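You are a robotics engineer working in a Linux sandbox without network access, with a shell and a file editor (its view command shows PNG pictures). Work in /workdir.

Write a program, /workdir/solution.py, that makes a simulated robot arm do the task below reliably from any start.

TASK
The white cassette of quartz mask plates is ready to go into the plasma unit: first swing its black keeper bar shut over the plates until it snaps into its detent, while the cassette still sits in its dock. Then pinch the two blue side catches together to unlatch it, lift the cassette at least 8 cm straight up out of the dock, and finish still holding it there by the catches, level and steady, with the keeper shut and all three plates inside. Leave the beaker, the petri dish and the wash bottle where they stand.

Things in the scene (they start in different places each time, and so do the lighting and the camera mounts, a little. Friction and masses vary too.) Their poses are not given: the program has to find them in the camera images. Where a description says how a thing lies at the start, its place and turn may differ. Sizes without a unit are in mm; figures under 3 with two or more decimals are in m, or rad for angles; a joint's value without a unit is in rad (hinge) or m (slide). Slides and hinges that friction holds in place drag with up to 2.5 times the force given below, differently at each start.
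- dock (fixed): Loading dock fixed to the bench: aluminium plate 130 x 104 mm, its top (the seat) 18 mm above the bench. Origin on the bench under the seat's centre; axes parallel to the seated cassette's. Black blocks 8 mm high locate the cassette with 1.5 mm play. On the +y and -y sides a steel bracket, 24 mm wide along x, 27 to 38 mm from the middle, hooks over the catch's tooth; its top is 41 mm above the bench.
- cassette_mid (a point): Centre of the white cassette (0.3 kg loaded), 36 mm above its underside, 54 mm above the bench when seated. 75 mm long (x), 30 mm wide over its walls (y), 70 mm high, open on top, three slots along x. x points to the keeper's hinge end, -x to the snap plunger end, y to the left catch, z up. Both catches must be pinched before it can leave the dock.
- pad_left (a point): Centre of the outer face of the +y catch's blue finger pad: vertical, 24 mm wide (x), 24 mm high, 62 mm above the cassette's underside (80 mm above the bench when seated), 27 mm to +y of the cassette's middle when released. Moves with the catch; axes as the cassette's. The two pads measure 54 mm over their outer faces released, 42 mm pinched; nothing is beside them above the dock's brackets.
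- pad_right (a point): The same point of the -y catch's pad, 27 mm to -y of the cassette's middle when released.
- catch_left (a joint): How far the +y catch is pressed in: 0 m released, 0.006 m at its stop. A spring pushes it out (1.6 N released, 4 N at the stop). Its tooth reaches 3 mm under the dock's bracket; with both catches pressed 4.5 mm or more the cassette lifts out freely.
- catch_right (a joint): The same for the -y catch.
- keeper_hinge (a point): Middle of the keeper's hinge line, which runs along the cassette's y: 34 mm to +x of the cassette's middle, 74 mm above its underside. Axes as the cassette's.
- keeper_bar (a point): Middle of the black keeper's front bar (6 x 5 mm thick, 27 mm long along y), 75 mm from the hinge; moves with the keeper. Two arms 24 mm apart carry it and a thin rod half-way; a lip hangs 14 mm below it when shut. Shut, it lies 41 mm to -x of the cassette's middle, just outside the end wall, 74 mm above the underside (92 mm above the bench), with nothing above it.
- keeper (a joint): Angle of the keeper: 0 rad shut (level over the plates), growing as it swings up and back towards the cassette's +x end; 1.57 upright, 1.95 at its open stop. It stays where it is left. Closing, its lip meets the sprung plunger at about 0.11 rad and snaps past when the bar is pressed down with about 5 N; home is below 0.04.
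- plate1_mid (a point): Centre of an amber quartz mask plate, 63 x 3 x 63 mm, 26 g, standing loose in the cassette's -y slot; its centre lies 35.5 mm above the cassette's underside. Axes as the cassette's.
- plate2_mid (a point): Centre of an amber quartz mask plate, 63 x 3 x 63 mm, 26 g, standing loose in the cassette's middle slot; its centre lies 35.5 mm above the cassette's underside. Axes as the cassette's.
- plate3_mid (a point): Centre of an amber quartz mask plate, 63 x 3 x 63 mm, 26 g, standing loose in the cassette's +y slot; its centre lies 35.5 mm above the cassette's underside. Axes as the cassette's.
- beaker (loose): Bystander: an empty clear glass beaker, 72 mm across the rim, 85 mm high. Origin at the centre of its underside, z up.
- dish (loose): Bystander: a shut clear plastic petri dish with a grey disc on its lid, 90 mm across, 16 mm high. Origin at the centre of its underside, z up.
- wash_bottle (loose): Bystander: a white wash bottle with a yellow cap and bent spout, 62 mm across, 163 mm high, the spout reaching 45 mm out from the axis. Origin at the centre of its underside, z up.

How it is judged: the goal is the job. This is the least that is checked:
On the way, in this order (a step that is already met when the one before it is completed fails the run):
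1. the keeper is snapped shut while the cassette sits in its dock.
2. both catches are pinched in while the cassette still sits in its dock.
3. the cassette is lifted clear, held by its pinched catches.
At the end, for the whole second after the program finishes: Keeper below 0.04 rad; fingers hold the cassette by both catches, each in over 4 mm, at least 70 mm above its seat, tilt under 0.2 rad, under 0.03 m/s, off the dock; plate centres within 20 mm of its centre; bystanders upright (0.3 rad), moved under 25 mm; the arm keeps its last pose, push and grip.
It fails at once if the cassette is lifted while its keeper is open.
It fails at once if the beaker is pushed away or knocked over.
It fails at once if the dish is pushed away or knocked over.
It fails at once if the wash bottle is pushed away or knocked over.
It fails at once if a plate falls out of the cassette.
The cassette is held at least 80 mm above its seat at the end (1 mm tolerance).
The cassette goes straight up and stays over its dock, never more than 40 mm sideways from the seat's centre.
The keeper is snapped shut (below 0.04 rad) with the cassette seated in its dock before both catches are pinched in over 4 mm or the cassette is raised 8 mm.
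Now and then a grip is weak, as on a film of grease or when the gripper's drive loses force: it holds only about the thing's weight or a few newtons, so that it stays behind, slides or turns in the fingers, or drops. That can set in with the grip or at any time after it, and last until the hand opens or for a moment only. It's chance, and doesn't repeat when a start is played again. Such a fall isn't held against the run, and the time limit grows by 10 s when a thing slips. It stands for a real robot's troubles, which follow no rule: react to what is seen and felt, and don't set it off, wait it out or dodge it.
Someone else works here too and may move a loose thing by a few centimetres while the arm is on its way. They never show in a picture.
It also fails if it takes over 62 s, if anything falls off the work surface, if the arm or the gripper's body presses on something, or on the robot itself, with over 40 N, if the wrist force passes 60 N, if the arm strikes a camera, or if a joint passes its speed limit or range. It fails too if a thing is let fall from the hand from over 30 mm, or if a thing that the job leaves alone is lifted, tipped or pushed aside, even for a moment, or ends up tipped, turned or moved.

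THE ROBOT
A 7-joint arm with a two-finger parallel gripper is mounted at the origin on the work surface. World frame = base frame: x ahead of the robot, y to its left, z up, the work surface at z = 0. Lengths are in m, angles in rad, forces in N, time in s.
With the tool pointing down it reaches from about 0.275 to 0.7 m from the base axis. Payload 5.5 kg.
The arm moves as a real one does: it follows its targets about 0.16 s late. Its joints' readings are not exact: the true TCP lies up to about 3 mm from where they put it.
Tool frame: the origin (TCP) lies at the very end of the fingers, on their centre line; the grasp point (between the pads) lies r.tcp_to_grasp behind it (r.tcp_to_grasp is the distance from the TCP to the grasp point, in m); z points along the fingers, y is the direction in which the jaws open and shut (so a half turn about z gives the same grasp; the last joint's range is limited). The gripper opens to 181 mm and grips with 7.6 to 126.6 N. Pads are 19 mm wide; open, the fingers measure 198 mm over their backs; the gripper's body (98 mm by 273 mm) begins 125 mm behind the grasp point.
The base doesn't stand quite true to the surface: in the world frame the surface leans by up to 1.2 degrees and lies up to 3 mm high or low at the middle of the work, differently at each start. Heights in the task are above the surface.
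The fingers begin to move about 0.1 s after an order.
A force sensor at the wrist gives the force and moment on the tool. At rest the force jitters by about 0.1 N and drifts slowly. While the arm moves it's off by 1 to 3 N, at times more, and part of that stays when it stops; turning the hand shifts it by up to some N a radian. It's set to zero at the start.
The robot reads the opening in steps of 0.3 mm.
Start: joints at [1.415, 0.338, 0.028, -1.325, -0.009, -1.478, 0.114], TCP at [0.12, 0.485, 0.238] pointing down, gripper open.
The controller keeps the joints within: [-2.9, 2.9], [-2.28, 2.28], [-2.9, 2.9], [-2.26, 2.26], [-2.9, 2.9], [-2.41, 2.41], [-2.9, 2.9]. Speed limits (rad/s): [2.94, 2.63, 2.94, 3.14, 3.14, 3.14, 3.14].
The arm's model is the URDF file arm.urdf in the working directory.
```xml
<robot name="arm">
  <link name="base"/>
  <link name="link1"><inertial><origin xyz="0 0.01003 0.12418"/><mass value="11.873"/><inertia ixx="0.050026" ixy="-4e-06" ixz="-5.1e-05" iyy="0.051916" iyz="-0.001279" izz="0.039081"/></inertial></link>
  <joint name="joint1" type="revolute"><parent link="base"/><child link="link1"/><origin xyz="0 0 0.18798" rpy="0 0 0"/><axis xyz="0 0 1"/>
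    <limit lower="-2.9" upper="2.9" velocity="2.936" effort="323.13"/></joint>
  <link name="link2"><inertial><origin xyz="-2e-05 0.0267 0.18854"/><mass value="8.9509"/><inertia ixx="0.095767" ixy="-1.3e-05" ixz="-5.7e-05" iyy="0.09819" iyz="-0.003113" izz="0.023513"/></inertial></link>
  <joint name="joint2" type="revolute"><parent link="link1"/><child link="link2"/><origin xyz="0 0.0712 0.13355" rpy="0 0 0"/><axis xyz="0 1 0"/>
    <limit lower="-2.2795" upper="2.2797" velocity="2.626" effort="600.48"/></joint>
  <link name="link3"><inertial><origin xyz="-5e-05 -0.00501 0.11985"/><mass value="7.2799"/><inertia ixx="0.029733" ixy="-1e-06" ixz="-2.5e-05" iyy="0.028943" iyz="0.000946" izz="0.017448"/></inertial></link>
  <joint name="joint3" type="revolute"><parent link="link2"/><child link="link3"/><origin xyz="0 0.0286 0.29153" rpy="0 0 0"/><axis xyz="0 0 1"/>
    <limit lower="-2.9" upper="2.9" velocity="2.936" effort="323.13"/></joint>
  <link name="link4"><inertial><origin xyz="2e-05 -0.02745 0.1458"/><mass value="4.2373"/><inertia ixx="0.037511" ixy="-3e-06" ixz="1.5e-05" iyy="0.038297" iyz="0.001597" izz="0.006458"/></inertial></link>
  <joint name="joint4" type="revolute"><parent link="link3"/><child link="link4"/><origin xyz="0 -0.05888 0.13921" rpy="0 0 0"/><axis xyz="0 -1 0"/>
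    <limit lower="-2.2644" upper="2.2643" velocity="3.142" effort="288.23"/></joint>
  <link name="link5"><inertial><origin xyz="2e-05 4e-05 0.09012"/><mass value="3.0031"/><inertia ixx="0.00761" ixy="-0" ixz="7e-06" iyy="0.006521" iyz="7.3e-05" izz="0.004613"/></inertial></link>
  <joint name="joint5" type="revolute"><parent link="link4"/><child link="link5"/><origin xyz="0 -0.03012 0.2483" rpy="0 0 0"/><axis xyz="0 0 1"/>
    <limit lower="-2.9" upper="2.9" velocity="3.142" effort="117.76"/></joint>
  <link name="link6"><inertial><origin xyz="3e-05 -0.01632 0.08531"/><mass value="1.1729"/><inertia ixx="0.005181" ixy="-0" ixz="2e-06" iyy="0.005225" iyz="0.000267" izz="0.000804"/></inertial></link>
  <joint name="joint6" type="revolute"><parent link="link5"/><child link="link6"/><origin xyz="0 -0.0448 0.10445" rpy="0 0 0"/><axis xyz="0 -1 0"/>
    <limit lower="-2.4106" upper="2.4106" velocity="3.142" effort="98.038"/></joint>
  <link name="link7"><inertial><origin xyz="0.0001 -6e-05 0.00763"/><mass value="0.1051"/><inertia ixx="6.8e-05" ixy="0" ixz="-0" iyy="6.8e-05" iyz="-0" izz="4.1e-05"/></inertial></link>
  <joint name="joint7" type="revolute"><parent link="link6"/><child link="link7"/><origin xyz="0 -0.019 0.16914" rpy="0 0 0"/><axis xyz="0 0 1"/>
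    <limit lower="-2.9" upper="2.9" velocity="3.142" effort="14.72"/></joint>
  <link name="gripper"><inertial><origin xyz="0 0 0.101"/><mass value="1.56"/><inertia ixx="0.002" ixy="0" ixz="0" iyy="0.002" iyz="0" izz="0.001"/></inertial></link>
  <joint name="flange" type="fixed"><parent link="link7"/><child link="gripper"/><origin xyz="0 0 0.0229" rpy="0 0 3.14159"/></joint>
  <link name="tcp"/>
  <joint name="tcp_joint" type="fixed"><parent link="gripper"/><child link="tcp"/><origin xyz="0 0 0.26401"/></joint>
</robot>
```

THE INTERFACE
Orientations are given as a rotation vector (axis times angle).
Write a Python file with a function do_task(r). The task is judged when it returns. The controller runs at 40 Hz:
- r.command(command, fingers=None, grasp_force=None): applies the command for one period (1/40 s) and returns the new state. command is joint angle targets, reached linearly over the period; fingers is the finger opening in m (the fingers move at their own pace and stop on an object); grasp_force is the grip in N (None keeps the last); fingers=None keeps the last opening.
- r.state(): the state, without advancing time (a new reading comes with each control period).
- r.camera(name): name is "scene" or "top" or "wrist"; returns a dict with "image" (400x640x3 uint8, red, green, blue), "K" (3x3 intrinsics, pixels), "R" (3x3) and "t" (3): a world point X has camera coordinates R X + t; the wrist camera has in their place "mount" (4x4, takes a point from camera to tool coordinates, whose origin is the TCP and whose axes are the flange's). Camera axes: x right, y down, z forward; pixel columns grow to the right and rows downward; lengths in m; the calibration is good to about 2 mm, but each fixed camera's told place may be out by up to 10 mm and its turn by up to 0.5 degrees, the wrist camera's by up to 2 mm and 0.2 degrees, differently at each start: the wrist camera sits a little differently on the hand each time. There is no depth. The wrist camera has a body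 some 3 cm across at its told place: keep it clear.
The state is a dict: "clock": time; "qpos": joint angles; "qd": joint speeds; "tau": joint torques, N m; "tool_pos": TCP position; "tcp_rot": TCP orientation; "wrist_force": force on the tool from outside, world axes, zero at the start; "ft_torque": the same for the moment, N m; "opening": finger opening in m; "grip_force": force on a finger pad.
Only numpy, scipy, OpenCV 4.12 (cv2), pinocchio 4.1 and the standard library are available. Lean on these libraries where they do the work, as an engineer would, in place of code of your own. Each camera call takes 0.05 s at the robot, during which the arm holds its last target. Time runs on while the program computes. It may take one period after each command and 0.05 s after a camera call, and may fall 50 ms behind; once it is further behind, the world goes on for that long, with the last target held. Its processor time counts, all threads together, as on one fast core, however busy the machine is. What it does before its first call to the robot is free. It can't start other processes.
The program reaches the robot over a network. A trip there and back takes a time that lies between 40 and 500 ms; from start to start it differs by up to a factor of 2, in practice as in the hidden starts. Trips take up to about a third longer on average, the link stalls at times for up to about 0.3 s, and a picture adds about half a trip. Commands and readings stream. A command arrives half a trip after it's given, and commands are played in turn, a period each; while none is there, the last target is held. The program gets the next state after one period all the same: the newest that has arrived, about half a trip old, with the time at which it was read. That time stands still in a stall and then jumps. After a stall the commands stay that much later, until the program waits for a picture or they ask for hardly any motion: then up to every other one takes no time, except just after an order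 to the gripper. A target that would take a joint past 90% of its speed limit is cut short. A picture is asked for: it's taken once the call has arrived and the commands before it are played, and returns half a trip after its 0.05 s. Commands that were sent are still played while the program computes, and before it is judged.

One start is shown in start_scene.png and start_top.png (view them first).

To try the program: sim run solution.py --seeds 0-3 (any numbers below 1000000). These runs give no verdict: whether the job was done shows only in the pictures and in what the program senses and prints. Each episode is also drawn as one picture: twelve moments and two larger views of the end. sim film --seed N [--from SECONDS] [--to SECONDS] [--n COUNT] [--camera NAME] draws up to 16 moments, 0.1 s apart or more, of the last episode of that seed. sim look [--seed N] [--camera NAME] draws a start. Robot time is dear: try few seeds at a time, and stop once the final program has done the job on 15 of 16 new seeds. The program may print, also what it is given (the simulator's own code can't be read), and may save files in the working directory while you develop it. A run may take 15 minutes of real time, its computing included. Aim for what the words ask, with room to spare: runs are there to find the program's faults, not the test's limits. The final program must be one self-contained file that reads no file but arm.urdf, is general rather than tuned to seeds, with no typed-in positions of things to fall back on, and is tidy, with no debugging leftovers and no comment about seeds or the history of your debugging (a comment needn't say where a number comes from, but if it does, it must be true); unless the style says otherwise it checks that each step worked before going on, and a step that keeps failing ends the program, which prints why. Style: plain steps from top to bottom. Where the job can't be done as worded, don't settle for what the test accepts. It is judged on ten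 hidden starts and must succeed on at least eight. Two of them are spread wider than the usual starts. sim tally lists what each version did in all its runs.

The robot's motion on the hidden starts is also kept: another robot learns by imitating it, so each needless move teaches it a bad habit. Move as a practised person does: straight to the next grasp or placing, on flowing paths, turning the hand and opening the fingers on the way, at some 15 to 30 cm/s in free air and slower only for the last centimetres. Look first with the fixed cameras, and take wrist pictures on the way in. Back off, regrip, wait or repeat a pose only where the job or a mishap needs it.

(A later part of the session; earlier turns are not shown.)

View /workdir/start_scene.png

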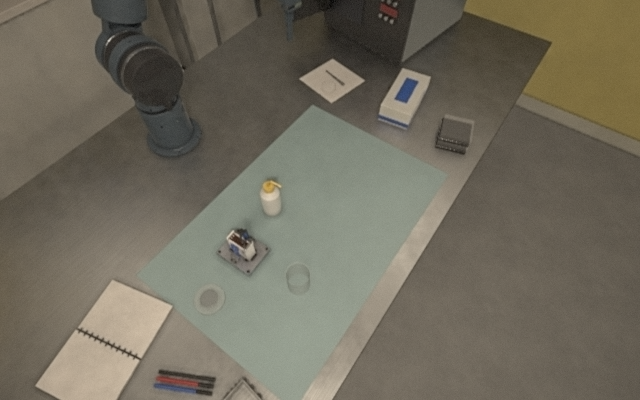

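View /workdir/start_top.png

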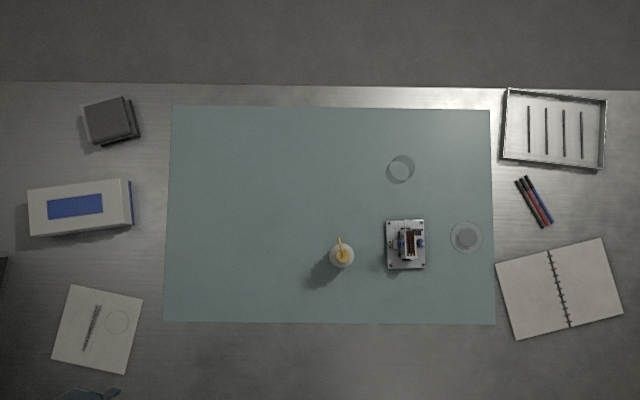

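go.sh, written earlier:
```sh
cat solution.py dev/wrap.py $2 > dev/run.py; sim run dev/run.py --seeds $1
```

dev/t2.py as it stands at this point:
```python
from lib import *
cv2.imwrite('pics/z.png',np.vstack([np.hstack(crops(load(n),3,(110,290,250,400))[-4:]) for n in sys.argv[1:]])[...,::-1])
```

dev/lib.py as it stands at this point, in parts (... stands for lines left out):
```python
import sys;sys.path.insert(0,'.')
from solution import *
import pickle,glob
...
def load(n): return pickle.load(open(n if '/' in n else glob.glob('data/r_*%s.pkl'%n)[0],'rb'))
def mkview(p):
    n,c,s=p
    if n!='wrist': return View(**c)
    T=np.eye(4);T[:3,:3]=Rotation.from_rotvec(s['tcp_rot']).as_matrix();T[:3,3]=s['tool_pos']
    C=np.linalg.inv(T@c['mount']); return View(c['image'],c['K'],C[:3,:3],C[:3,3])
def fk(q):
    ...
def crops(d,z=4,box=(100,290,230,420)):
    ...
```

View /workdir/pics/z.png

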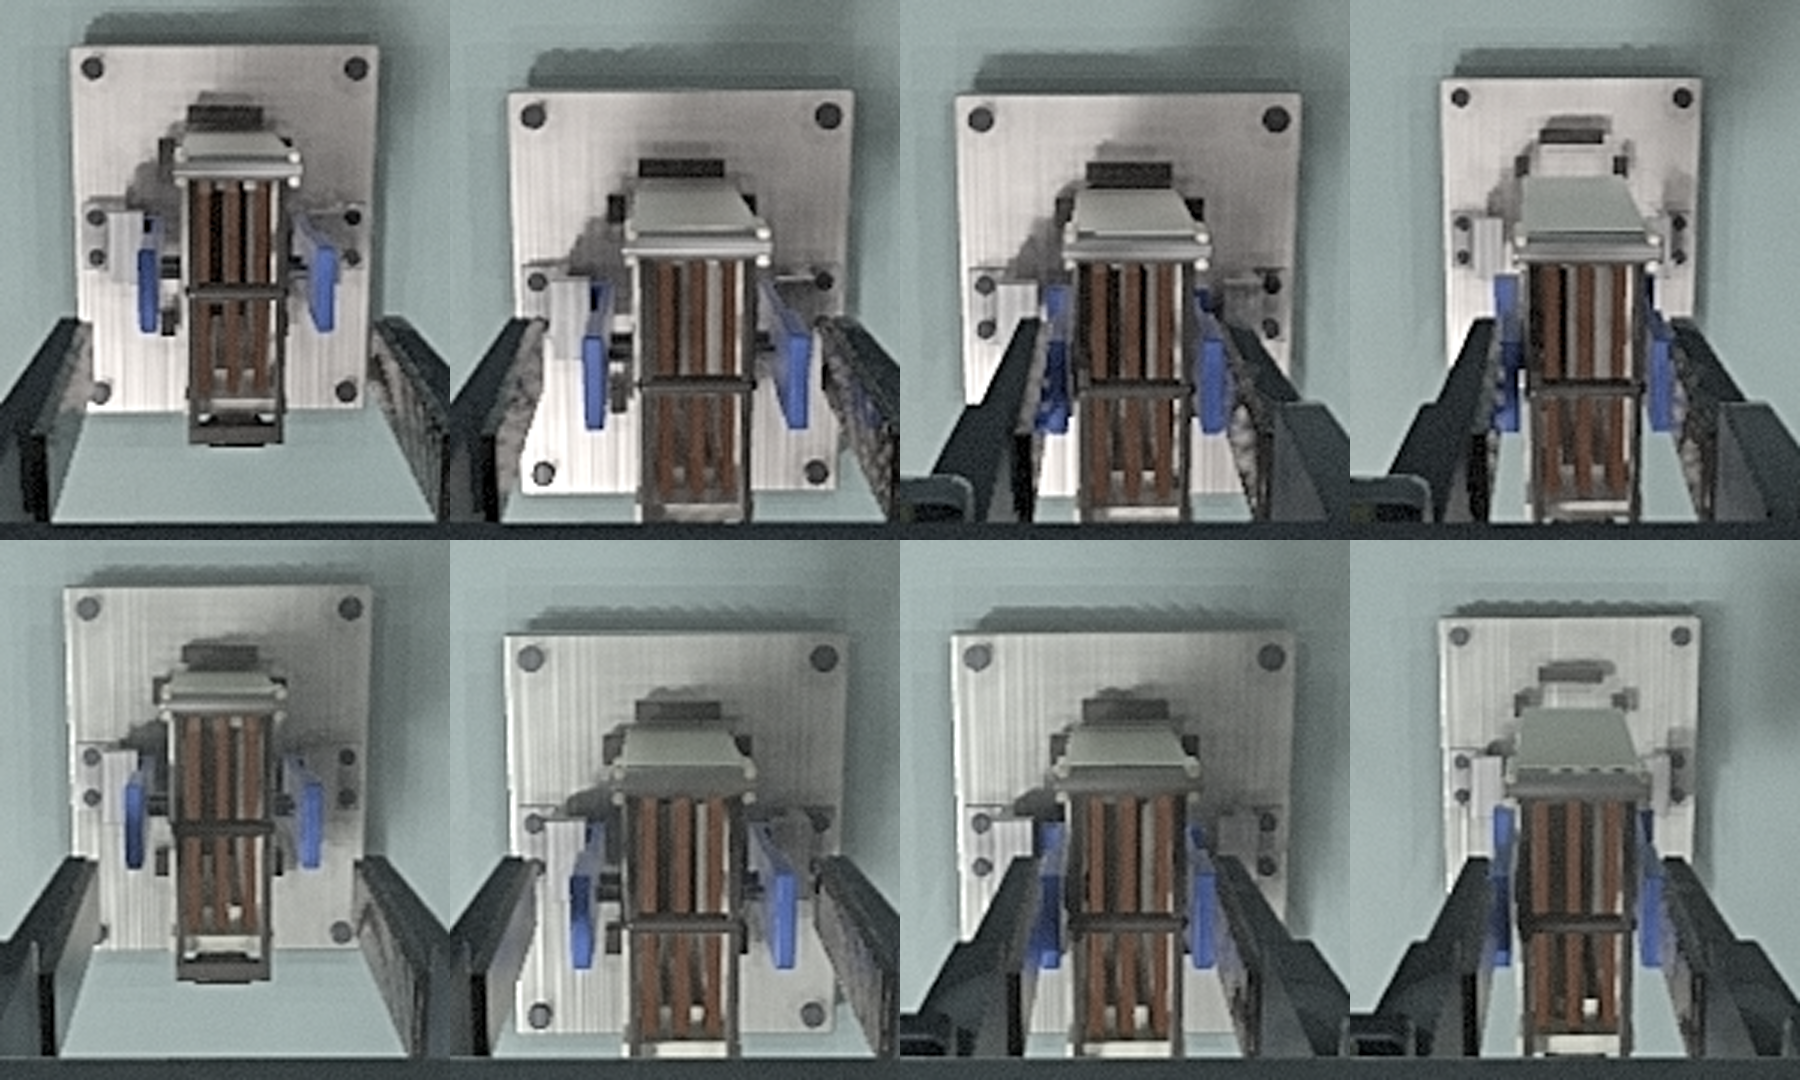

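```bash
cd /workdir; cat > solution.py <<'E'
"""Shut the mask cassette's keeper, pinch its catches and lift it out of its dock."""
import cv2
import numpy as np
import pinocchio as pin
from scipy import ndimage, optimize
from scipy.spatial.transform import Rotation

cv2.setNumThreads(1)
MM = 0.001
PERIOD = 1 / 40
TRIES = 4


class Failed(Exception):
    """A step that cannot be completed."""


# ---------------------------------------------------------------- geometry
# A frame is (x, y, z, yaw). Points are given in the dock's frame, with the cassette seated.

def grid(xs, ys, zs):
    """All combinations of the coordinates (mm), as points in m."""
    return MM * np.stack(np.meshgrid(xs, ys, zs), -1).reshape(-1, 3)


SCREWS = grid([57, -57], [44, -44], [18.5])
PLATE_TOPS = grid(np.linspace(-25, 25, 6), [-7, 0, 7], [84])
PAD_TOPS = grid([0], [24.5, -24.5], [92])
PAD_MIDDLE = MM * np.array([0, 0, 80])
HINGE = MM * np.array([34, 0, 92])
# The keeper's bar, lip, rod and arms as boxes: along the arms, across them, out of their plane.
KEEPER_BOXES = np.array([grid([72, 78], [-13.5, 13.5], [-2.5, 2.5]),
                         grid([74, 77], [-8, 8], [-15, 0]),
                         grid([36, 39], [-12, 12], [-1.5, 1.5]),
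                         grid([3, 75], [10.5, 13.5], [-1.5, 1.5]),
                         grid([3, 75], [-13.5, -10.5], [-1.5, 1.5])])


def place(frame, points):
    """World positions of points given in a frame, or in each of several frames."""
    x, y, z, yaw = np.moveaxis(np.asarray(frame), -1, 0)[..., None]
    px, py, pz = np.moveaxis(np.asarray(points), -1, 0)
    c, s = np.cos(yaw), np.sin(yaw)
    return np.stack([x + c * px - s * py, y + s * px + c * py, z + pz], -1)


def keeper_axes(angle):
    """Rows: along the keeper's arms, across them, and out of its upper side."""
    c, s = np.cos(angle), np.sin(angle)
    return np.array([[-c, 0, s], [0, 1, 0], [s, 0, c]])


# ---------------------------------------------------------------- vision

class View:
    """A picture, split into brightness and colour layers, with its camera's pose."""

    def __init__(self, image, K, R, t):
        self.K, self.R, self.t, self.eye = K, R, t, -R.T @ t
        red, green, blue = cv2.split(image.astype(np.float32))
        self.grey = np.log((red + green + blue) / 3 + 10)
        self.blue = cv2.GaussianBlur((blue - np.maximum(red, green)) / (blue + 20), (0, 0), 1)
        self.amber = cv2.GaussianBlur((red - blue) / (red + 20), (0, 0), 1)

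    def pixels(self, points):
        p = (points @ self.R.T + self.t) @ self.K.T
        return p[..., :2] / p[..., 2:]

    def on_plane(self, pixels, z):
        rays = np.c_[pixels, np.ones(len(pixels))] @ np.linalg.inv(self.K).T @ self.R
        return self.eye + rays * (z - self.eye[2]) / rays[:, 2:]

    def sample(self, layer, points):
        uv = self.pixels(points)
        return ndimage.map_coordinates(layer, [uv[..., 1], uv[..., 0]], order=1)


def dark_spots(view):
    """How much each pixel looks like a screw head, and the sub-pixel places of the peaks."""
    size = max(0.8, 2.4 * MM * view.K[0, 0] / view.eye[2])
    dark = cv2.GaussianBlur(view.grey, (0, 0), 2.5 * size) - cv2.GaussianBlur(view.grey, (0, 0), size)
    peaks = (dark == cv2.dilate(dark, np.ones((5, 5)))) & (dark > 0.08)
    v, u = np.argwhere(peaks[1:-1, 1:-1]).T + 1

    def vertex(before, after):
        return 0.5 * (before - after) / (before - 2 * dark[v, u] + after - 1e-9)

    return dark, np.c_[u + vertex(dark[v, u - 1], dark[v, u + 1]), v + vertex(dark[v - 1, u], dark[v + 1, u])]


def find_dock(view):
    """The dock's frame, up to a half turn: corner screws around blue pads and amber plates.
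    One screw may be hidden. None if the dock isn't seen."""
    dark, spots = dark_spots(view)
    xy = view.on_plane(spots, SCREWS[0, 2])[:, :2]
    diagonal = SCREWS[0] - SCREWS[3]
    gap = xy[:, None] - xy
    i, j = np.nonzero(np.triu(abs(np.linalg.norm(gap, axis=2) - np.linalg.norm(diagonal)) < 6 * MM))
    bearing, corner = np.arctan2(gap[i, j, 1], gap[i, j, 0]), np.arctan2(diagonal[1], diagonal[0])
    frames = np.vstack([np.c_[(xy[i] + xy[j]) / 2, np.zeros(len(i)), bearing + turn] for turn in (corner, -corner)])
    screws = np.clip(view.sample(cv2.dilate(dark, None), place(frames, SCREWS)) / 0.25, 0.3, 1).prod(1)
    pads = np.clip(view.sample(cv2.dilate(view.blue, None), place(frames, PAD_TOPS)).min(1) / 0.12, 0, 1)
    plates = np.clip(view.sample(view.amber, place(frames, PLATE_TOPS)).mean(1) / 0.1, 0.05, 1)
    score = screws * pads * plates
    for best in np.argsort(-score)[:3]:
        distance = np.linalg.norm(view.pixels(place(frames[best], SCREWS))[:, None] - spots, axis=2)
        found = distance.min(1) < 2.5
        if score[best] < 0.12 or found.sum() < 3:
            continue
        seen = spots[distance.argmin(1)[found]]
        fit = optimize.least_squares(
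            lambda frame: np.r_[(view.pixels(place(frame, SCREWS[found])) - seen).ravel(), frame[2] / 0.03],
            frames[best], method="lm")
        if abs(fit.fun).max() < 0.8:
            return fit.x
    return None


def find_keeper(view, dock):
    """The dock's frame with x towards the hinge, and the keeper's angle:
    of both ends and all angles, those whose silhouette covers the most black."""
    frames, angles = [dock, dock + [0, 0, 0, np.pi]], np.arange(0, 1.96, 0.03)
    corners = np.array([HINGE + KEEPER_BOXES @ keeper_axes(angle) for angle in angles])
    uv = np.concatenate([view.pixels(place(frame, corners)) for frame in frames])
    low = np.maximum(uv.min((0, 1, 2)), 0).astype(int)
    high = uv.max((0, 1, 2)).astype(int) + 2
    shade = (view.grey + 1.5 * abs(view.amber) + 2 * np.maximum(view.blue, 0))[low[1]:high[1], low[0]:high[0]]
    darkest, usual = np.percentile(shade, [3, 60])
    zoom = 3
    black = cv2.resize(np.clip(1.5 - 2.5 * (shade - darkest) / (usual - darkest), -1, 1), None, fx=zoom, fy=zoom)
    scores = []
    for boxes in ((uv - low + 0.5) * zoom).astype(np.int32):
        mask = np.zeros(black.shape, np.uint8)
        for box in boxes:
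            cv2.fillConvexPoly(mask, cv2.convexHull(box), 1)
        scores.append(cv2.mean(black, mask)[0] * np.sqrt(cv2.countNonZero(mask)))
    end, angle = divmod(np.argmax(scores), len(angles))
    return frames[end], angles[angle]


def find_pads(view, dock):
    """The frame of a cassette standing on or near its seat, from the blue tops of its released pads.
    None if they aren't both seen."""
    blue = np.clip(view.blue / 0.2, 0, 1)
    away = np.sign((dock[:2] - view.eye[:2]) @ [np.cos(dock[3]), np.sin(dock[3])])
    tops = [grid(np.linspace(-10, 10, 6), side * np.array([23.5, 25.5]), [92]) for side in (1, -1)]
    beside = grid(np.linspace(-10, 10, 6), [-29, 29], [92])
    beyond = grid([14 * away], [-25.5, -23.5, 23.5, 25.5], [92])

    def match(frames):
        left, right, outside, end = (view.sample(blue, place(frames, points)).mean(-1)
                                     for points in (*tops, beside, beyond))
        return np.minimum(left, right) - 0.5 * outside - 0.25 * end

    shifts = np.arange(-30, 31, 2) * MM
    frames = dock + np.stack(np.meshgrid(shifts, shifts, [4 * MM], np.linspace(-0.4, 0.4, 9)), -1).reshape(-1, 4)
    start = frames[match(frames).argmax()]
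    fit = optimize.minimize(lambda frame: -match(frame), start, method="Nelder-Mead", options=dict(
        initial_simplex=np.vstack([start, start + np.diag([2 * MM, 1 * MM, 4 * MM, 0.05])]), maxfev=150))
    return fit.x if -fit.fun > 0.4 else None


def shift_in_hand(before, after, cassette):
    """How far the cassette's top has moved between two wrist pictures, in pixels."""
    outline = before.pixels(place(cassette, grid([-24, 36], [-12, 12], [92])))
    low = outline.min(0).astype(int)
    high = np.minimum(outline.max(0), before.grey.shape[::-1]).astype(int)
    old, new = (cv2.GaussianBlur(view.grey - 2 * view.amber, (0, 0), 1) for view in (before, after))
    start = np.float32([[1, 0, low[0]], [0, 1, low[1]]])
    try:
        likeness, warp = cv2.findTransformECC(old[low[1]:high[1], low[0]:high[0]], new, start.copy(),
                                              cv2.MOTION_AFFINE, (cv2.TERM_CRITERIA_COUNT, 30, 0), None, 1)
    except cv2.error:
        return np.inf
    moved = np.c_[outline - low, np.ones(4)] @ (warp - start).T
    return np.linalg.norm(moved, axis=1).max() if likeness > 0.6 else np.inf


# ---------------------------------------------------------------- arm
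# A hand pose is (x, y, z, yaw, lean): the TCP, and a turn of the downward hand about its jaw axis.

MODEL = pin.buildModelFromUrdf("arm.urdf")
DATA = MODEL.createData()
TCP = MODEL.getFrameId("tcp")
SHOULDER = np.array([0, 0, 0.3215])
WRIST_TO_TCP = 0.456
EASY_REACH = 0.745  # shoulder to wrist, with the elbow still well bent
BODY_ROW = 279  # below this row, wrist pictures show only the gripper's body
TURN_SPEED = 1.2


def hand_axes(yaw, lean):
    return pin.rpy.rpyToMatrix(np.pi, -lean, yaw)


def hand_yaw(frame):
    """Jaws across the cassette, with the wrist camera on the side away from the base."""
    bearing = np.arctan2(frame[1], frame[0])
    return bearing + (frame[3] - bearing + np.pi / 2) % np.pi - np.pi / 2


def hand_pose(frame, point, lean):
    return np.r_[place(frame, point)[0], hand_yaw(frame), lean]


def advanced(pose, distance):
    """The pose moved along its fingers."""
    return pose + np.r_[distance * hand_axes(*pose[3:])[:, 2], 0, 0]


def raised(pose, height):
    return pose + [0, 0, height, 0, 0]


def least_lean(pose_at):
    """The hand points straight down where it can, and leans outwards to reach a far pose_at(lean)."""
    for lean in np.arange(0, 0.6, 0.01):
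        if np.linalg.norm(advanced(pose_at(lean), -WRIST_TO_TCP)[:3] - SHOULDER) < EASY_REACH:
            return lean
    raise Failed("the dock is out of reach")


class Arm:
    """Streams hand poses to the robot; keeps the last target and the newest state."""

    def __init__(self, r):
        self.r = r
        self.state = r.state()
        self.q = np.array(self.state["qpos"])
        axes = Rotation.from_rotvec(self.state["tcp_rot"]).as_matrix()
        self.pose = np.r_[self.state["tool_pos"], np.arctan2(axes[1, 0], axes[0, 0]), np.arcsin(axes[2, 0])]
        self.order = self.sent = (None, None)

    @property
    def height(self):
        return self.state["tool_pos"][2]

    @property
    def force_up(self):
        return self.state["wrist_force"][2]

    @property
    def opening(self):
        return self.state["opening"]

    def fingers(self, opening, force):
        """Order the gripper, with the next step."""
        self.order = (opening, force)

    def step(self, pose):
        """One period at the pose. Joint 3 keeps its angle, so the elbow stays up."""
        q, axes, free = self.q.copy(), hand_axes(*pose[3:]), [0, 1, 3, 4, 5, 6]
        for _ in range(10):
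            J = pin.computeFrameJacobian(MODEL, DATA, q, TCP, pin.LOCAL_WORLD_ALIGNED)[:, free]
            now = pin.updateFramePlacement(MODEL, DATA, TCP)
            error = np.r_[pose[:3] - now.translation, pin.log3(axes @ now.rotation.T)]
            if abs(error).max() < 1e-5:
                break
            q[free] += np.linalg.solve(J.T @ J + 1e-6 * np.eye(6), J.T @ error)
        if abs(error).max() > 1e-4 or np.any(abs(q) > MODEL.upperPositionLimit - 0.02):
            raise Failed("the arm cannot reach the next pose")
        self.state = self.r.command(q, *(self.order if self.order != self.sent else ()))
        self.q, self.pose, self.sent = q, pose, self.order

    def path(self, legs, blend=0.3):
        """A pose for each period along the (pose, speed) legs, with corners rounded over `blend` s."""
        poses = np.array([self.pose] + [pose for pose, _ in legs])
        change = np.diff(poses, axis=0)
        spans = np.maximum(np.linalg.norm(change[:, :3], axis=1) / [speed for _, speed in legs],
                           abs(change[:, 3:]).max(1) / TURN_SPEED)
        times = np.r_[0, np.cumsum(spans)]
        ticks = np.arange(-blend / 2, times[-1] + blend / 2 + PERIOD, PERIOD)
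        straight = np.stack([np.interp(ticks, times, column) for column in poses.T], 1)
        window = np.hanning(2 * round(blend / 2 / PERIOD) + 1)
        return ndimage.convolve1d(straight, window / window.sum(), axis=0, mode="nearest")[2:]

    def move(self, legs, blend=0.3):
        for pose in self.path(legs, blend):
            self.step(pose)

    def wait(self, done, seconds=1.5):
        """Hold the target until done() is true; False if that takes too long."""
        for _ in range(round(seconds / PERIOD)):
            if done():
                return True
            self.step(self.pose)
        return False

    def arrive(self, within=3 * MM):
        self.wait(lambda: np.linalg.norm(self.state["tool_pos"] - self.pose[:3]) < within)

    def wrist_view(self):
        self.arrive()
        shot = self.r.camera("wrist")
        self.state = self.r.state()
        tool = pin.SE3(Rotation.from_rotvec(self.state["tcp_rot"]).as_matrix(), np.array(self.state["tool_pos"]))
        camera = np.linalg.inv(tool.homogeneous @ shot["mount"])
        return View(shot["image"][:BODY_ROW], shot["K"], camera[:3, :3], camera[:3, 3])


# ---------------------------------------------------------------- steps

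LOOK_OPENING = 100 * MM  # the fingers leave the whole dock in view
PUSH_OPENING = 16 * MM  # a fingertip on each of the keeper's arms
STRADDLE_OPENING = 72 * MM
PINCH_OPENING = 34 * MM  # inside the pinched pads, outside the cassette's walls
PINCHED = (37 * MM, 43 * MM)  # openings with both catches at their stops; the fingers give a little
LIGHT_GRIP, FIRM_GRIP = 10, 20  # a firm grip on the seated cassette would wedge it against the seat
FINGER_HALF_WIDTH = 9.5 * MM
RUN_UP = 0.25  # how far behind the keeper the fingers come down, as an angle
LIFT = 100 * MM


def pushing_pose(dock, angle, lean):
    """The hand pose that holds the keeper at this angle: the fingers' sides behind its bar
    while it stands up, then their tips on its arms, next to the bar."""
    side, _, down = hand_axes(hand_yaw(dock) - dock[3], lean).T
    along, _, out = keeper_axes(min(angle, np.arctan2(-down[2], down[0])))
    bar = HINGE + 75 * MM * keeper_axes(angle)[0]
    return hand_pose(dock, bar - 18 * MM * along + (1.5 * MM + FINGER_HALF_WIDTH * abs(out @ side)) * out, lean)


def entry_lean(dock, angle):
    return least_lean(lambda lean: advanced(pushing_pose(dock, angle + RUN_UP, lean), -50 * MM))


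def grasp_pose(arm, cassette):
    def at(lean):
        return advanced(hand_pose(cassette, PAD_MIDDLE, lean), arm.r.tcp_to_grasp)

    return at(least_lean(lambda lean: raised(at(lean), LIFT)))


def locate(take_view, camera):
    """The dock's frame and the keeper's angle, from a camera."""
    for _ in range(TRIES):
        view = take_view()
        dock = find_dock(view)
        if dock is not None:
            return find_keeper(view, dock)
    raise Failed(f"the {camera} camera does not show the dock")


def look_closer(arm, dock, angle):
    """Bring the hand over the keeper and measure the dock and the keeper from there."""
    lookout = advanced(hand_pose(dock * [1, 1, 0, 1], MM * np.array([25, 0, 85]), entry_lean(dock, angle)), -120 * MM)
    arm.fingers(LOOK_OPENING, LIGHT_GRIP)
    arm.move([(lookout, 0.28)], blend=0.7)
    return locate(arm.wrist_view, "wrist")


def swing_keeper(arm, dock, angle):
    """Come down behind the keeper and swing it to just above its plunger. Returns the unloaded force."""
    angles = np.linspace(angle + RUN_UP, 0.16, 20)
    leans = np.linspace(entry_lean(dock, angle), grasp_pose(arm, dock)[4], 20)
    arc = [pushing_pose(dock, *step) for step in zip(angles, leans)]
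    arm.fingers(PUSH_OPENING, LIGHT_GRIP)
    forces = []
    for pose in arm.path([(advanced(arc[0], -40 * MM), 0.16)] + [(pose, 0.12) for pose in arc]):
        arm.step(pose)
        forces.append(arm.force_up)
        if np.linalg.norm(arm.state["wrist_force"]) > 20:
            raise Failed("the fingers ran into something while swinging the keeper")
    return np.median(forces[-20:])


def press_keeper(arm, dock, unloaded):
    """Press down until the plunger resists, gives way and the keeper meets its stop. True if it is home.
    The target never runs far ahead of the hand, which bounds the force however late the readings come."""
    home = pushing_pose(dock, 0, arm.pose[4])[2]
    peak, snapped = 0, False
    for _ in range(round(6 / PERIOD)):
        push = arm.force_up - unloaded
        peak = max(peak, push)
        snapped = snapped or (peak > 3.5 and push < 1.5)
        if push > (3 if snapped else 15):
            return arm.height - home < (5 if snapped else 3.5) * MM
        if arm.height < home - 7 * MM:
            break
        room = arm.pose[2] - (arm.height - 2.5 * MM)
        arm.step(raised(arm.pose, -np.clip(room, 0, (0.004 if snapped else 0.014) * PERIOD)))
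    return False


def shut_keeper(arm, dock, angle):
    """Returns the dock's frame as seen from close by."""
    for _ in range(TRIES):
        dock, angle = look_closer(arm, dock, angle)
        unloaded = swing_keeper(arm, dock, angle)
        if press_keeper(arm, dock, unloaded):
            return dock
        print("The keeper did not snap home; looking again.")
        arm.move([(raised(arm.pose, 90 * MM), 0.15)])
    raise Failed("the keeper will not snap shut")


def straddle_pads(arm, grasp):
    """From the keeper, hop over the pads while the fingers open, and come down around them."""
    start, above = arm.height, raised(grasp, 42 * MM)
    for pose in arm.path([(raised(arm.pose, 14 * MM), 0.1), (above, 0.06), (grasp, 0.1)]):
        if arm.height > start + 1 * MM:
            arm.fingers(STRADDLE_OPENING, LIGHT_GRIP)
        if pose[2] < min(arm.pose[2], above[2] - 8 * MM):
            arm.fingers(STRADDLE_OPENING, LIGHT_GRIP)
            if not arm.wait(lambda: arm.opening > 58 * MM):
                raise Failed("the fingers do not open")
        arm.step(pose)
        if pose[2] < start and arm.force_up > 15:
            raise Failed("the fingers landed on something beside the pads")


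def pinched(arm):
    return PINCHED[0] < arm.opening < PINCHED[1]


def pinch_catches(arm):
    """True once both catches are at their stops."""
    arm.arrive(5 * MM)
    arm.fingers(PINCH_OPENING, LIGHT_GRIP)
    return arm.wait(lambda: pinched(arm) and arm.state["grip_force"] > 0.7 * LIGHT_GRIP)


def lift_cassette(arm, cassette):
    """Lift straight up, gently until clear of the dock. True if the cassette came along and sits as gripped."""
    grasp, before = arm.pose, arm.wrist_view()
    for pose in arm.path([(raised(grasp, 18 * MM), 0.035), (raised(grasp, LIFT), 0.16)]):
        if arm.height > grasp[2] + 10 * MM:
            arm.fingers(PINCH_OPENING, FIRM_GRIP)
        arm.step(pose)
        if not pinched(arm) or arm.force_up < -18:
            return False
    return shift_in_hand(before, arm.wrist_view(), cassette) < 2.5 and pinched(arm)


def let_go(arm, grasp):
    """Set the cassette back where it was taken, if it is still between the fingers, and open them.
    A light grip lets a cassette that hangs low slide back up when it meets the seat."""
    if arm.opening > PINCHED[0]:
        near = raised(grasp, min(25 * MM, arm.pose[2] - grasp[2]))
        for pose in arm.path([(near, 0.18), (grasp, 0.035)]):
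            if pose[2] < grasp[2] + 35 * MM:
                arm.fingers(PINCH_OPENING, LIGHT_GRIP)
            arm.step(pose)
            if arm.opening < PINCHED[0] or arm.force_up > 25:
                break
        arm.arrive()
    arm.fingers(STRADDLE_OPENING, LIGHT_GRIP)
    if not arm.wait(lambda: arm.opening > STRADDLE_OPENING - 3 * MM):
        raise Failed("the fingers do not open")


def straddle_again(arm, dock):
    """Find the cassette where it has come to rest and bring the open fingers around its pads."""
    for _ in range(TRIES):
        cassette = find_pads(arm.wrist_view(), dock)
        if cassette is not None:
            grasp = grasp_pose(arm, cassette)
            arm.move([(raised(grasp, np.clip(arm.pose[2] - grasp[2], 0, 40 * MM)), 0.15), (grasp, 0.08)])
            return cassette, grasp
    raise Failed("the cassette is no longer standing on its dock")


def take_cassette(arm, dock):
    cassette, grasp = dock, grasp_pose(arm, dock)
    straddle_pads(arm, grasp)
    for tries_left in reversed(range(TRIES)):
        if pinch_catches(arm) and lift_cassette(arm, cassette):
            return
        print("The grip on the catches did not hold.")
        let_go(arm, grasp)
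        if tries_left:
            cassette, grasp = straddle_again(arm, dock)
    raise Failed("the cassette keeps slipping")


def do_task(r):
    arm = Arm(r)
    try:
        dock, angle = locate(lambda: View(**r.camera("top")), "top")
        dock = shut_keeper(arm, dock, angle)
        take_cassette(arm, dock)
        print("Done: the keeper is shut and the cassette is held above its dock.")
    except Failed as reason:
        print(f"Stopped: {reason}.")
E
cat > dev/t4.py <<'E'
from lib import *
import time
for f in sorted(glob.glob('data/p0_*')):
    v=View(**load(f)['top']);t=time.process_time();p=find_dock(v);print(find_keeper(v,p),round(time.process_time()-t,3))
for n in ('8102','7366','8847'):
    d=load(n);V=[mkview(p) for p in d['pics']]
    dock,a=find_keeper(V[1],find_dock(V[1]));print(n,dock,a)
    for k in (1,2,3):
        t=time.process_time();c=find_pads(V[k],dock);print('  pads',None if c is None else (c-dock)*1e3,time.process_time()-t)
    print('  shift',shift_in_hand(V[4],V[5],dock),shift_in_hand(V[4],V[3],dock),shift_in_hand(V[4],V[2],dock))
E
python dev/t4.py
cat > dev/t5.py <<'E'
from lib import *
import solution as S
class R:
    tcp_to_grasp=0.0115
    def __init__(s): s.q=np.array([1.415,0.338,0.028,-1.325,-0.009,-1.478,0.114]);s.Q=[s.q]
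    def state(s):
        p=fk(s.q);return dict(qpos=s.q,tool_pos=p,tcp_rot=Rotation.from_matrix(DATA.oMf[TCP].rotation).as_rotvec(),wrist_force=np.zeros(3),opening=.07)
    def command(s,q,*a): s.q=q;s.Q.append(q);return s.state()
import itertools
for x,y,yaw,ang in itertools.product((.36,.55,.68,.74),(-.35,0,.3),(-.9,0,.9,3.0),(1.95,)):
    r=R();arm=Arm(r);dock=np.array([x,y,0,yaw])
    S.locate=lambda *a:(dock,ang)
    try:
        look_closer(arm,dock,ang);swing_keeper(arm,dock,ang);g=grasp_pose(arm,dock);straddle_pads(arm,g);arm.move([(raised(g,.1),.16)])
        Q=np.array(r.Q);print(x,y,yaw,'lean %.2f %.2f'%(entry_lean(dock,ang),g[4]),'speed %.2f'%(abs(np.diff(Q,axis=0))*40/MODEL.velocityLimit).max(),'margin %.2f'%(MODEL.upperPositionLimit-abs(Q)).min(),'q6 %.2f'%abs(Q[:,5]).min())
    except Failed as e: print(x,y,yaw,e)
E
python dev/t5.py
```

```text
(array([ 0.5626,  0.2056, -0.0045,  0.5368]), np.float64(1.89)) 0.118
(array([ 0.6079, -0.0217,  0.0028, -0.4913]), np.float64(1.29)) 0.05
(array([ 0.4723, -0.0092,  0.0009, -0.5848]), np.float64(1.6199999999999999)) 0.033
(array([ 0.5378,  0.0227, -0.0031,  0.0974]), np.float64(1.5899999999999999)) 0.112
(array([ 0.6865,  0.0273, -0.0084, -0.5104]), np.float64(1.29)) 0.031
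(array([ 0.5224,  0.0467,  0.001 , -0.1489]), np.float64(1.47)) 0.033
(array([ 0.5714,  0.071 , -0.0075, -0.2625]), np.float64(1.14)) 0.035
(array([ 0.4371,  0.0349, -0.0048, -0.3272]), np.float64(1.47)) 0.032
(array([0.4248, 0.0979, 0.0005, 0.3434]), np.float64(1.3199999999999998)) 0.036
(array([ 0.6749, -0.0544, -0.0057, -0.4239]), np.float64(1.68)) 0.029
(array([ 0.5826,  0.0149, -0.0007,  0.3286]), np.float64(1.2)) 0.03
(array([ 0.5889, -0.0686, -0.0028, -0.5615]), np.float64(1.2)) 0.091
8102 [ 0.4676 -0.0107  0.0005  2.5645] 1.95
  pads [ 3.4248 -2.6271  8.5385 -7.5432] 0.1365565529999997
  pads [ 0.4573 -0.6691  5.6443 12.7682] 0.088022198
  pads [ 0.1059 -0.3469  3.2672  4.486 ] 0.09097500400000014
  shift 7.375981226328606 1.926195227063284 9.322903167003586
7366 [ 0.4678 -0.0108  0.0016 -0.5766] 1.65
  pads [ 2.5632 -2.1601  9.1388 -5.0926] 0.07293048899999999
  pads [-0.5946 -1.6753  6.8719 -0.0705] 0.08859775899999978
  pads [-1.6229 -1.5079  2.7894  3.8044] 0.08706220100000017
  shift 0.7456278705848779 4.622482335341383 inf
8847 [ 0.5715  0.1948 -0.0002  0.5396] 1.89
  pads [ 3.038   2.8204 11.2487  0.8176] 0.0918510669999999
  pads [-0.0155  0.6489  4.7299 -8.449 ] 0.07998886800000005
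  pads [-0.5092  0.5405  1.9106 -3.3836] 0.09299260500000006
  shift 3.6983020078664417 2.291832465017787 inf
0.36 -0.35 -0.9 lean 0.00 0.00 speed 0.38 margin 0.28 q6 1.03
0.36 -0.35 0 lean 0.00 0.00 speed 0.37 margin 0.29 q6 1.03
0.36 -0.35 0.9 lean 0.00 0.00 speed 0.37 margin 0.29 q6 1.03
0.36 -0.35 3.0 lean 0.00 0.00 speed 0.40 margin 0.25 q6 1.03
0.36 0 -0.9 lean 0.00 0.00 speed 0.29 margin 0.20 q6 0.90
0.36 0 0 lean 0.00 0.00 speed 0.28 margin 0.20 q6 0.90
0.36 0 0.9 lean 0.00 0.00 speed 0.28 margin 0.20 q6 0.90
0.36 0 3.0 lean 0.00 0.00 speed 0.31 margin 0.12 q6 0.90
0.36 0.3 -0.9 lean 0.00 0.00 speed 0.44 margin 0.51 q6 0.99
0.36 0.3 0 lean 0.00 0.00 speed 0.20 margin 0.51 q6 0.99
0.36 0.3 0.9 lean 0.00 0.00 speed 0.20 margin 0.50 q6 0.99
0.36 0.3 3.0 lean 0.00 0.00 speed 0.24 margin 0.47 q6 0.99
0.55 -0.35 -0.9 lean 0.14 0.00 speed 0.29 margin 0.37 q6 1.24
0.55 -0.35 0 lean 0.13 0.00 speed 0.30 margin 0.39 q6 1.27
0.55 -0.35 0.9 lean 0.00 0.00 speed 0.33 margin 0.46 q6 1.29
0.55 -0.35 3.0 lean 0.00 0.00 speed 0.30 margin 0.42 q6 1.29
0.55 0 -0.9 lean 0.00 0.00 speed 0.23 margin 0.64 q6 1.10
0.55 0 0 lean 0.00 0.00 speed 0.23 margin 0.66 q6 1.10
0.55 0 0.9 lean 0.00 0.00 speed 0.23 margin 0.67 q6 1.10
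0.55 0 3.0 lean 0.00 0.00 speed 0.24 margin 0.61 q6 1.10
0.55 0.3 -0.9 lean 0.00 0.00 speed 0.25 margin 0.82 q6 1.24
0.55 0.3 0 lean 0.08 0.00 speed 0.20 margin 0.87 q6 1.24
0.55 0.3 0.9 lean 0.08 0.00 speed 0.21 margin 0.87 q6 1.24
0.55 0.3 3.0 lean 0.00 0.00 speed 0.21 margin 0.87 q6 1.24
0.68 -0.35 -0.9 lean 0.37 0.21 speed 0.26 margin 0.36 q6 0.99
0.68 -0.35 0 lean 0.38 0.21 speed 0.30 margin 0.37 q6 1.10
0.68 -0.35 0.9 the dock is out of reach
0.68 -0.35 3.0 the arm cannot reach the next pose
0.68 0 -0.9 lean 0.20 0.00 speed 0.25 margin 0.64 q6 1.25
0.68 0 0 lean 0.20 0.00 speed 0.25 margin 0.64 q6 1.23
0.68 0 0.9 lean 0.20 0.00 speed 0.24 margin 0.66 q6 1.29
0.68 0 3.0 lean 0.00 0.00 speed 0.32 margin 0.73 q6 1.34
0.68 0.3 -0.9 the dock is out of reach
0.68 0.3 0 lean 0.33 0.16 speed 0.25 margin 0.80 q6 1.13
0.68 0.3 0.9 lean 0.33 0.16 speed 0.23 margin 0.81 q6 1.19
0.68 0.3 3.0 the arm cannot reach the next pose
0.74 -0.35 -0.9 lean 0.49 0.34 speed 0.27 margin 0.34 q6 0.84
0.74 -0.35 0 lean 0.49 0.34 speed 0.30 margin 0.37 q6 0.99
0.74 -0.35 0.9 the dock is out of reach
0.74 -0.35 3.0 the arm cannot reach the next pose
0.74 0 -0.9 lean 0.38 0.22 speed 0.28 margin 0.58 q6 1.10
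0.74 0 0 lean 0.31 0.14 speed 0.27 margin 0.62 q6 1.11
0.74 0 0.9 lean 0.38 0.22 speed 0.25 margin 0.61 q6 1.20
0.74 0 3.0 the arm cannot reach the next pose
0.74 0.3 -0.9 the dock is out of reach
0.74 0.3 0 lean 0.44 0.28 speed 0.27 margin 0.76 q6 0.98
0.74 0.3 0.9 lean 0.46 0.30 speed 0.24 margin 0.76 q6 1.07
0.74 0.3 3.0 the arm cannot reach the next pose
```

```bash
cd /workdir; sed -i "s/return View(c\['image'\],c\['K'\],C/return View(c['image'][:BODY_ROW],c['K'],C/" dev/lib.py; cat > dev/t6.py <<'E'
from lib import *
rows=[]
for n in ('7366','8847'):
    d=load(n);V=[mkview(p) for p in d['pics']];row=[]
    for f in (lambda v:(v.grey-3.3)*130,lambda v:(v.amber+.15)*450):
        for k in (4,5): row.append(cv2.resize(np.clip(f(V[k])[165:279,295:360],0,255).astype(np.uint8),None,fx=6,fy=6,interpolation=cv2.INTER_CUBIC))
    rows.append(np.hstack(row))
cv2.imwrite('pics/z.png',np.vstack(rows))
d=load('8102');v=mkview(d['pics'][1]);print(find_keeper(v,find_dock(v)))
d=load('6658');v=mkview(d['pics'][1]);print(find_dock(v))
E
python dev/t6.py
```

View /workdir/pics/z.png

```text
(array([ 0.4676, -0.0107,  0.0005, -0.5771]), np.float64(1.65))
None
```

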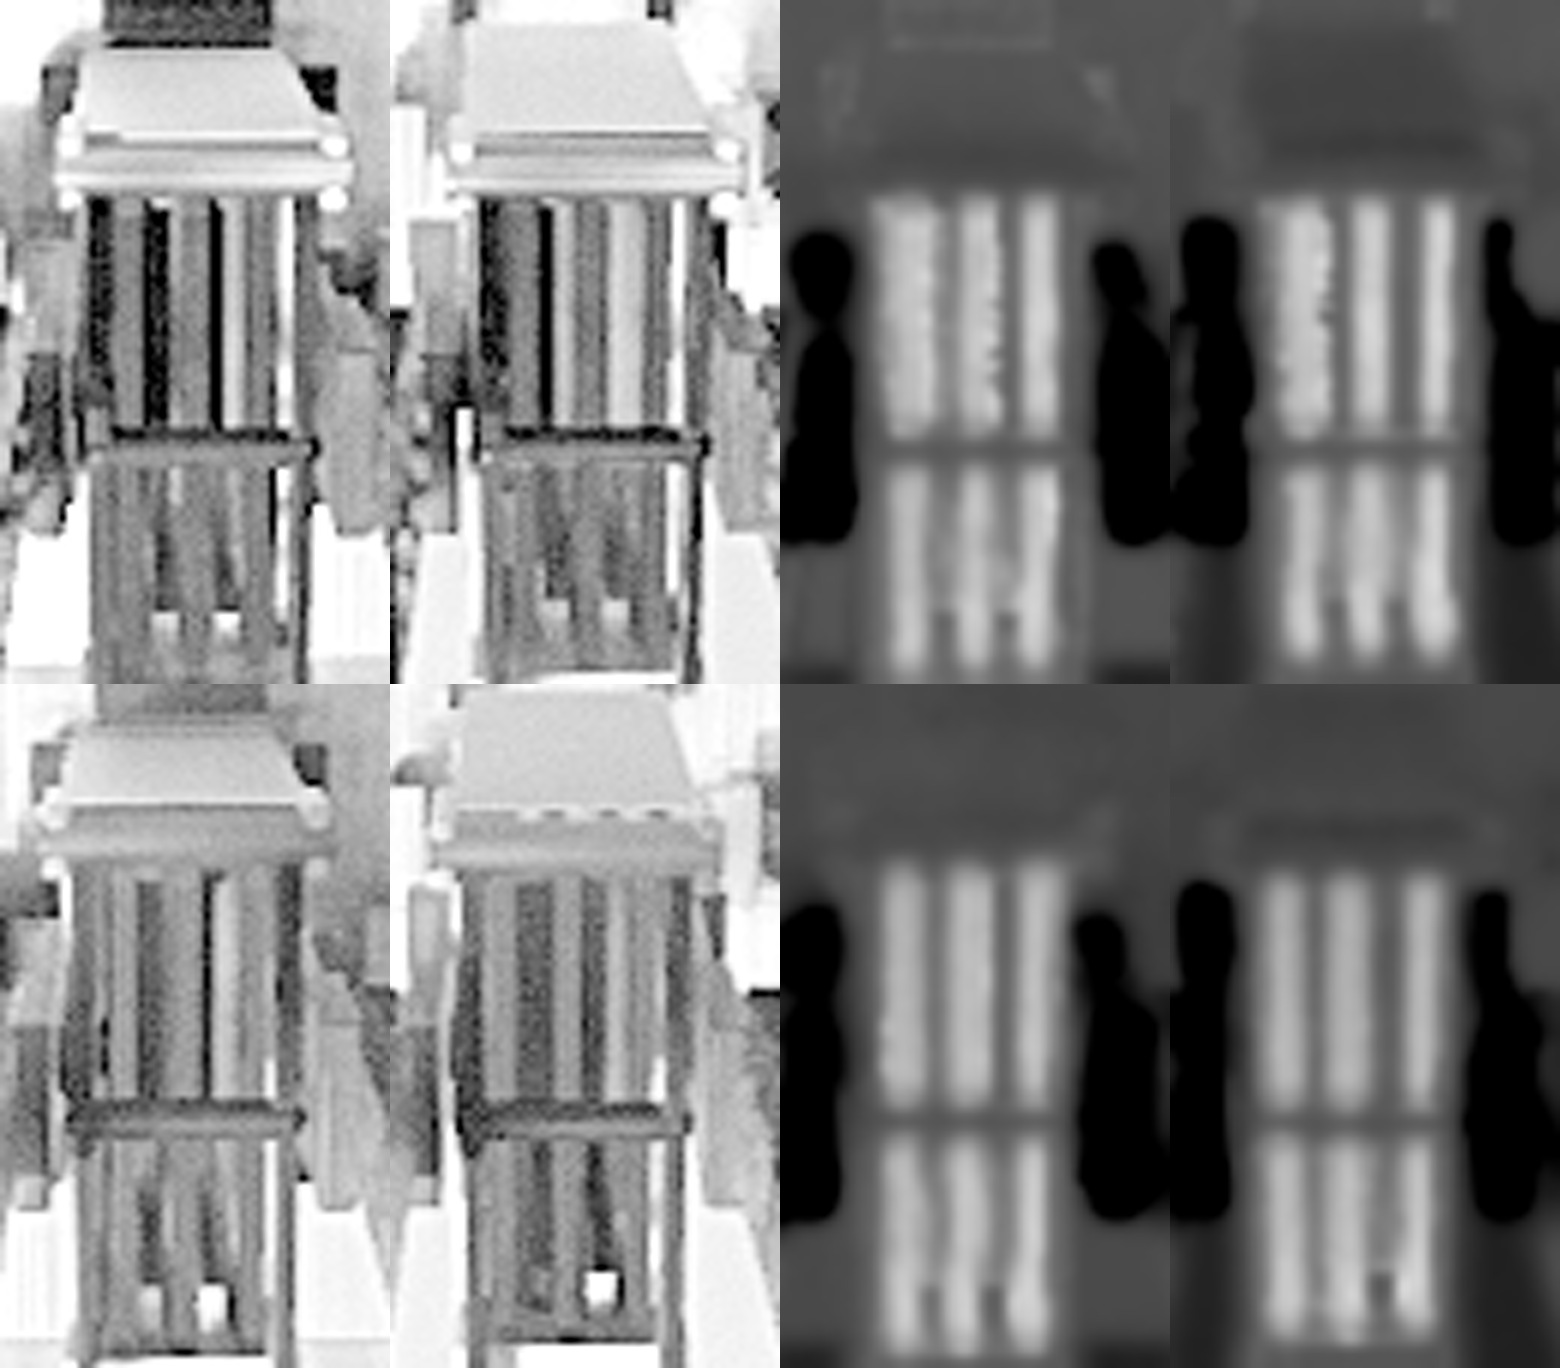

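```bash
cd /workdir; python - <<'E'
s=open('solution.py').read()
a=s.index('def shift_in_hand'); b=s.index('# ---------------------------------------------------------------- arm')
s=s[:a]+'''def slip_in_hand(before, after, cassette):
    """How far the pinched cassette has slid down (m) and turned (rad) between two wrist pictures,
    from where the blue of its catches ends: at the pads' far top edge and at the levers' near lower end."""
    eye = (before.eye[:2] - cassette[:2]) @ [np.cos(cassette[3]), np.sin(cassette[3])]
    xs = np.sign(eye) * np.arange(-30, 35, 0.2)
    ends = []
    for view in (before, after):
        for z, end in ((92, 0), (35, -1)):
            blue = before.sample(view.blue, place(cassette, grid(xs, [-18.5, 18.5], [z]))).reshape(2, -1).max(0)
            if blue.max() < 0.15:
                return np.inf, np.inf
            ends.append(np.sign(eye) * xs[blue > 0.5 * blue.max()][end] * MM)
    top, low = np.subtract(ends[2:], ends[:2])
    slant = max(abs(eye) + 12 * MM, 50 * MM) / (before.eye[2] - PAD_TOPS[0, 2])
    return top / slant, (low - 0.6 * top) / (57 * MM)


'''+s[b:]
s=s.replace('''    return shift_in_hand(before, arm.wrist_view(), cassette) < 2.5 and pinched(arm)
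''','''    slid, turned = slip_in_hand(before, arm.wrist_view(), cassette)
    print(f"Lifted; in the fingers the cassette slid {slid / MM:.1f} mm and turned {turned:.3f} rad.")
    return abs(slid) < 4 * MM and abs(turned) < 0.1 and pinched(arm)
''')
a=s.index('    for lean in np.arange(0, 0.6'); b=s.index('class Arm')
s=s[:a]+'''    leans = np.arange(0, 0.5, 0.02)
    reach = [np.linalg.norm(advanced(pose_at(lean), -WRIST_TO_TCP)[:3] - SHOULDER) for lean in leans]
    return leans[np.argmin(np.maximum(reach, EASY_REACH) + 0.05 * leans)]


'''+s[b:]
s=s.replace('''    return least_lean(lambda lean: advanced(pushing_pose(dock, angle + RUN_UP, lean), -50 * MM))
''','''    return max(least_lean(lambda lean: advanced(pushing_pose(dock, angle + RUN_UP, lean), -50 * MM)),
               least_lean(lambda lean: hand_pose(dock, [0, 0, 0.2], lean)))
''')
open('solution.py','w').write(s)
E
cat > dev/t7.py <<'E'
from lib import *
for n in ('7366','8847'):
    d=load(n);V=[mkview(p) for p in d['pics']]
    dock,a=find_keeper(V[1],find_dock(V[1]));print(slip_in_hand(V[4],V[5],dock))
for q,f,s in d['log']:
    if 10.6<s['clock']<11.5: print('%.2f'%s['clock'],((q-q0)*1e3)[[1,3,5]].round(1),((s['qpos']-q0)*1e3)[[1,3,5]].round(1),s['tau'][[1,3,5]].round(1))
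    else: q0=q
E
python dev/t7.py; python dev/t5.py | grep -v lean
```

```bash
cd /workdir; sh dev/go.sh 2-5
```

```text
(np.float64(0.0014967863975197918), np.float64(-0.2554385964912272))
(np.float64(0.0009904909377161488), np.float64(0.05192982456140332))
10.61 [-0.1  0.1 -0.2] [-0.6  0.6 -0. ] [-43.3   2.7   4.5]
10.63 [-0.2  0.3 -0.5] [-0.6  0.6 -0. ] [-43.2   2.7   4.6]
10.66 [-0.5  0.7 -1.2] [-0.6  0.6 -0. ] [-43.3   2.7   4.5]
10.68 [-0.9  1.4 -2.3] [-0.6  0.6 -0. ] [-43.4   2.8   4.5]
10.71 [-1.4  2.2 -3.6] [-0.6  0.6 -0. ] [-43.8   3.    4.4]
10.73 [-2.   3.2 -5.2] [-0.6  0.6 -0. ] [-44.7   3.5   4.2]
10.76 [-2.7  4.2 -6.9] [-0.6  0.6 -0. ] [-46.3   4.4   3.8]
10.78 [-3.3  5.3 -8.6] [-0.6  0.6 -0. ] [-48.7   5.9   3.2]
10.81 [ -4.    6.4 -10.4] [-0.6  0.6 -0. ] [-52.    7.9   2.3]
10.83 [ -4.6   7.5 -12.1] [-0.6  0.6 -0. ] [-55.9  10.4   1.1]
10.86 [ -5.3   8.6 -13.8] [-0.6  0.6 -0. ] [-60.5  13.4  -0.4]
10.88 [ -5.9   9.7 -15.6] [-0.6  0.6 -0. ] [-63.7  15.6  -1.5]
10.91 [ -6.6  10.8 -17.3] [-0.6  0.6 -0. ] [-70.5  20.4  -3.8]
10.93 [ -7.2  11.9 -19.1] [-0.6  0.6 -0.1] [-75.8  24.3  -5.2]
10.96 [ -7.9  13.  -20.8] [-0.6  0.6 -0.5] [-81.2  28.3  -6.2]
10.98 [ -8.6  14.2 -22.7] [-0.6  0.6 -0.9] [-86.6  32.4  -7.9]
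11.01 [ -9.4  15.7 -25.1] [-0.6  0.7 -1.3] [-92.   36.6  -9.2]
11.03 [-10.6  17.8 -28.4] [-0.6  0.7 -2.1] [-97.5  40.   -9.8]
11.06 [-12.2  20.7 -32.9] [-0.6  1.  -3.4] [-103.1   40.1   -9.7]
11.08 [-14.3  24.6 -38.9] [-0.6  1.6 -5.2] [-109.    40.1   -9. ]
11.10 [-16.8  29.4 -46.2] [-0.6  2.2 -6.7] [-113.2   40.6   -8.4]
11.13 [-19.6  34.9 -54.4] [ -0.7   3.4 -10. ] [-119.    43.    -7.5]
11.16 [-22.4  40.8 -63.2] [ -1.    4.4 -12.9] [-123.5   46.1   -6.9]
11.18 [-25.2  46.9 -72.1] [ -1.4   5.6 -16.5] [-132.3   51.8   -6.7]
11.21 [-28.   53.1 -81.1] [ -2.2   7.4 -21. ] [-141.1   57.    -6.2]
11.23 [-30.7  59.5 -90.1] [ -3.4  10.1 -26.4] [-146.5   59.4   -5.9]
11.26 [-33.3  65.9 -99.2] [ -5.   13.7 -32.4] [-148.6   59.7   -5.9]
11.28 [ -35.8   72.5 -108.3] [ -7.2  18.3 -39.1] [-147.2   58.4   -5.7]
11.31 [ -38.3   79.2 -117.4] [ -9.9  23.6 -46.4] [-143.2   56.8   -5.2]
11.33 [ -40.6   86.  -126.6] [-12.9  29.6 -54.2] [-137.3   54.7   -5.2]
11.36 [ -42.9   92.9 -135.8] [-16.2  36.  -62.2] [-127.9   51.6   -5.1]
11.38 [ -45.2  100.  -145.1] [-19.8  42.5 -70.3] [-117.7   49.    -5.2]
11.41 [ -47.3  107.2 -154.4] [-23.3  49.  -78.5] [-110.6   48.1   -5.4]
11.43 [ -49.4  114.5 -163.8] [-26.6  55.4 -86.8] [-106.    48.3   -5.4]
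11.45 [ -51.3  121.9 -173.2] [-28.8  59.7 -92.5] [-104.3   48.7   -5.4]
11.48 [ -53.3  129.4 -182.6] [ -32.8   68.2 -104.2] [-103.1   49.8   -5.3]
0.68 -0.35 0.9 the arm cannot reach the next pose
0.74 -0.35 0.9 the arm cannot reach the next pose
0.74 0.3 -0.9 the arm cannot reach the next pose
```

```text
seed 2: ran (12.68 s)
  peaks (forces smoothed over 0.04 s; joint_speed as a share of its limit): {'wrist_N': 12.82, 'joint_speed': 0.24}
  printed:
    Lifted; in the fingers the cassette slid -0.5 mm and turned 0.037 rad.
    Done: the keeper is shut and the cassette is held above its dock.
    data/r_15854201520.pkl
seed 3: ran (12.07 s, 0.09 s of it while the program computed)
  peaks (forces smoothed over 0.04 s; joint_speed as a share of its limit): {'wrist_N': 16.56, 'joint_speed': 0.23}
  printed:
    Lifted; in the fingers the cassette slid 0.5 mm and turned 0.012 rad.
    Done: the keeper is shut and the cassette is held above its dock.
    data/r_15851997666.pkl
seed 4: ran (17.31 s, 0.1 s of it while the program computed)
  peaks (forces smoothed over 0.04 s; joint_speed as a share of its limit): {'wrist_N': 21.8, 'joint_speed': 0.24}
  printed:
    Lifted; in the fingers the cassette slid 0.0 mm and turned 0.232 rad.
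    The grip on the catches did not hold.
    Lifted; in the fingers the cassette slid -0.6 mm and turned 0.006 rad.
    Done: the keeper is shut and the cassette is held above its dock.
    data/r_15858695269.pkl
seed 5: ran (11.97 s, 0.06 s of it while the program computed)
  peaks (forces smoothed over 0.04 s; joint_speed as a share of its limit): {'wrist_N': 14.32, 'joint_speed': 0.22}
  printed:
    Lifted; in the fingers the cassette slid 1.0 mm and turned 0.052 rad.
    Done: the keeper is shut and the cassette is held above its dock.
    data/r_15852166548.pkl
seed 2 drawn, picture: /workdir/pics/film_23_2.png
seed 3 drawn, picture: /workdir/pics/film_23_3.png
seed 4 drawn, picture: /workdir/pics/film_23_4.png
seed 5 drawn, picture: /workdir/pics/film_23_5.png
4 run
```

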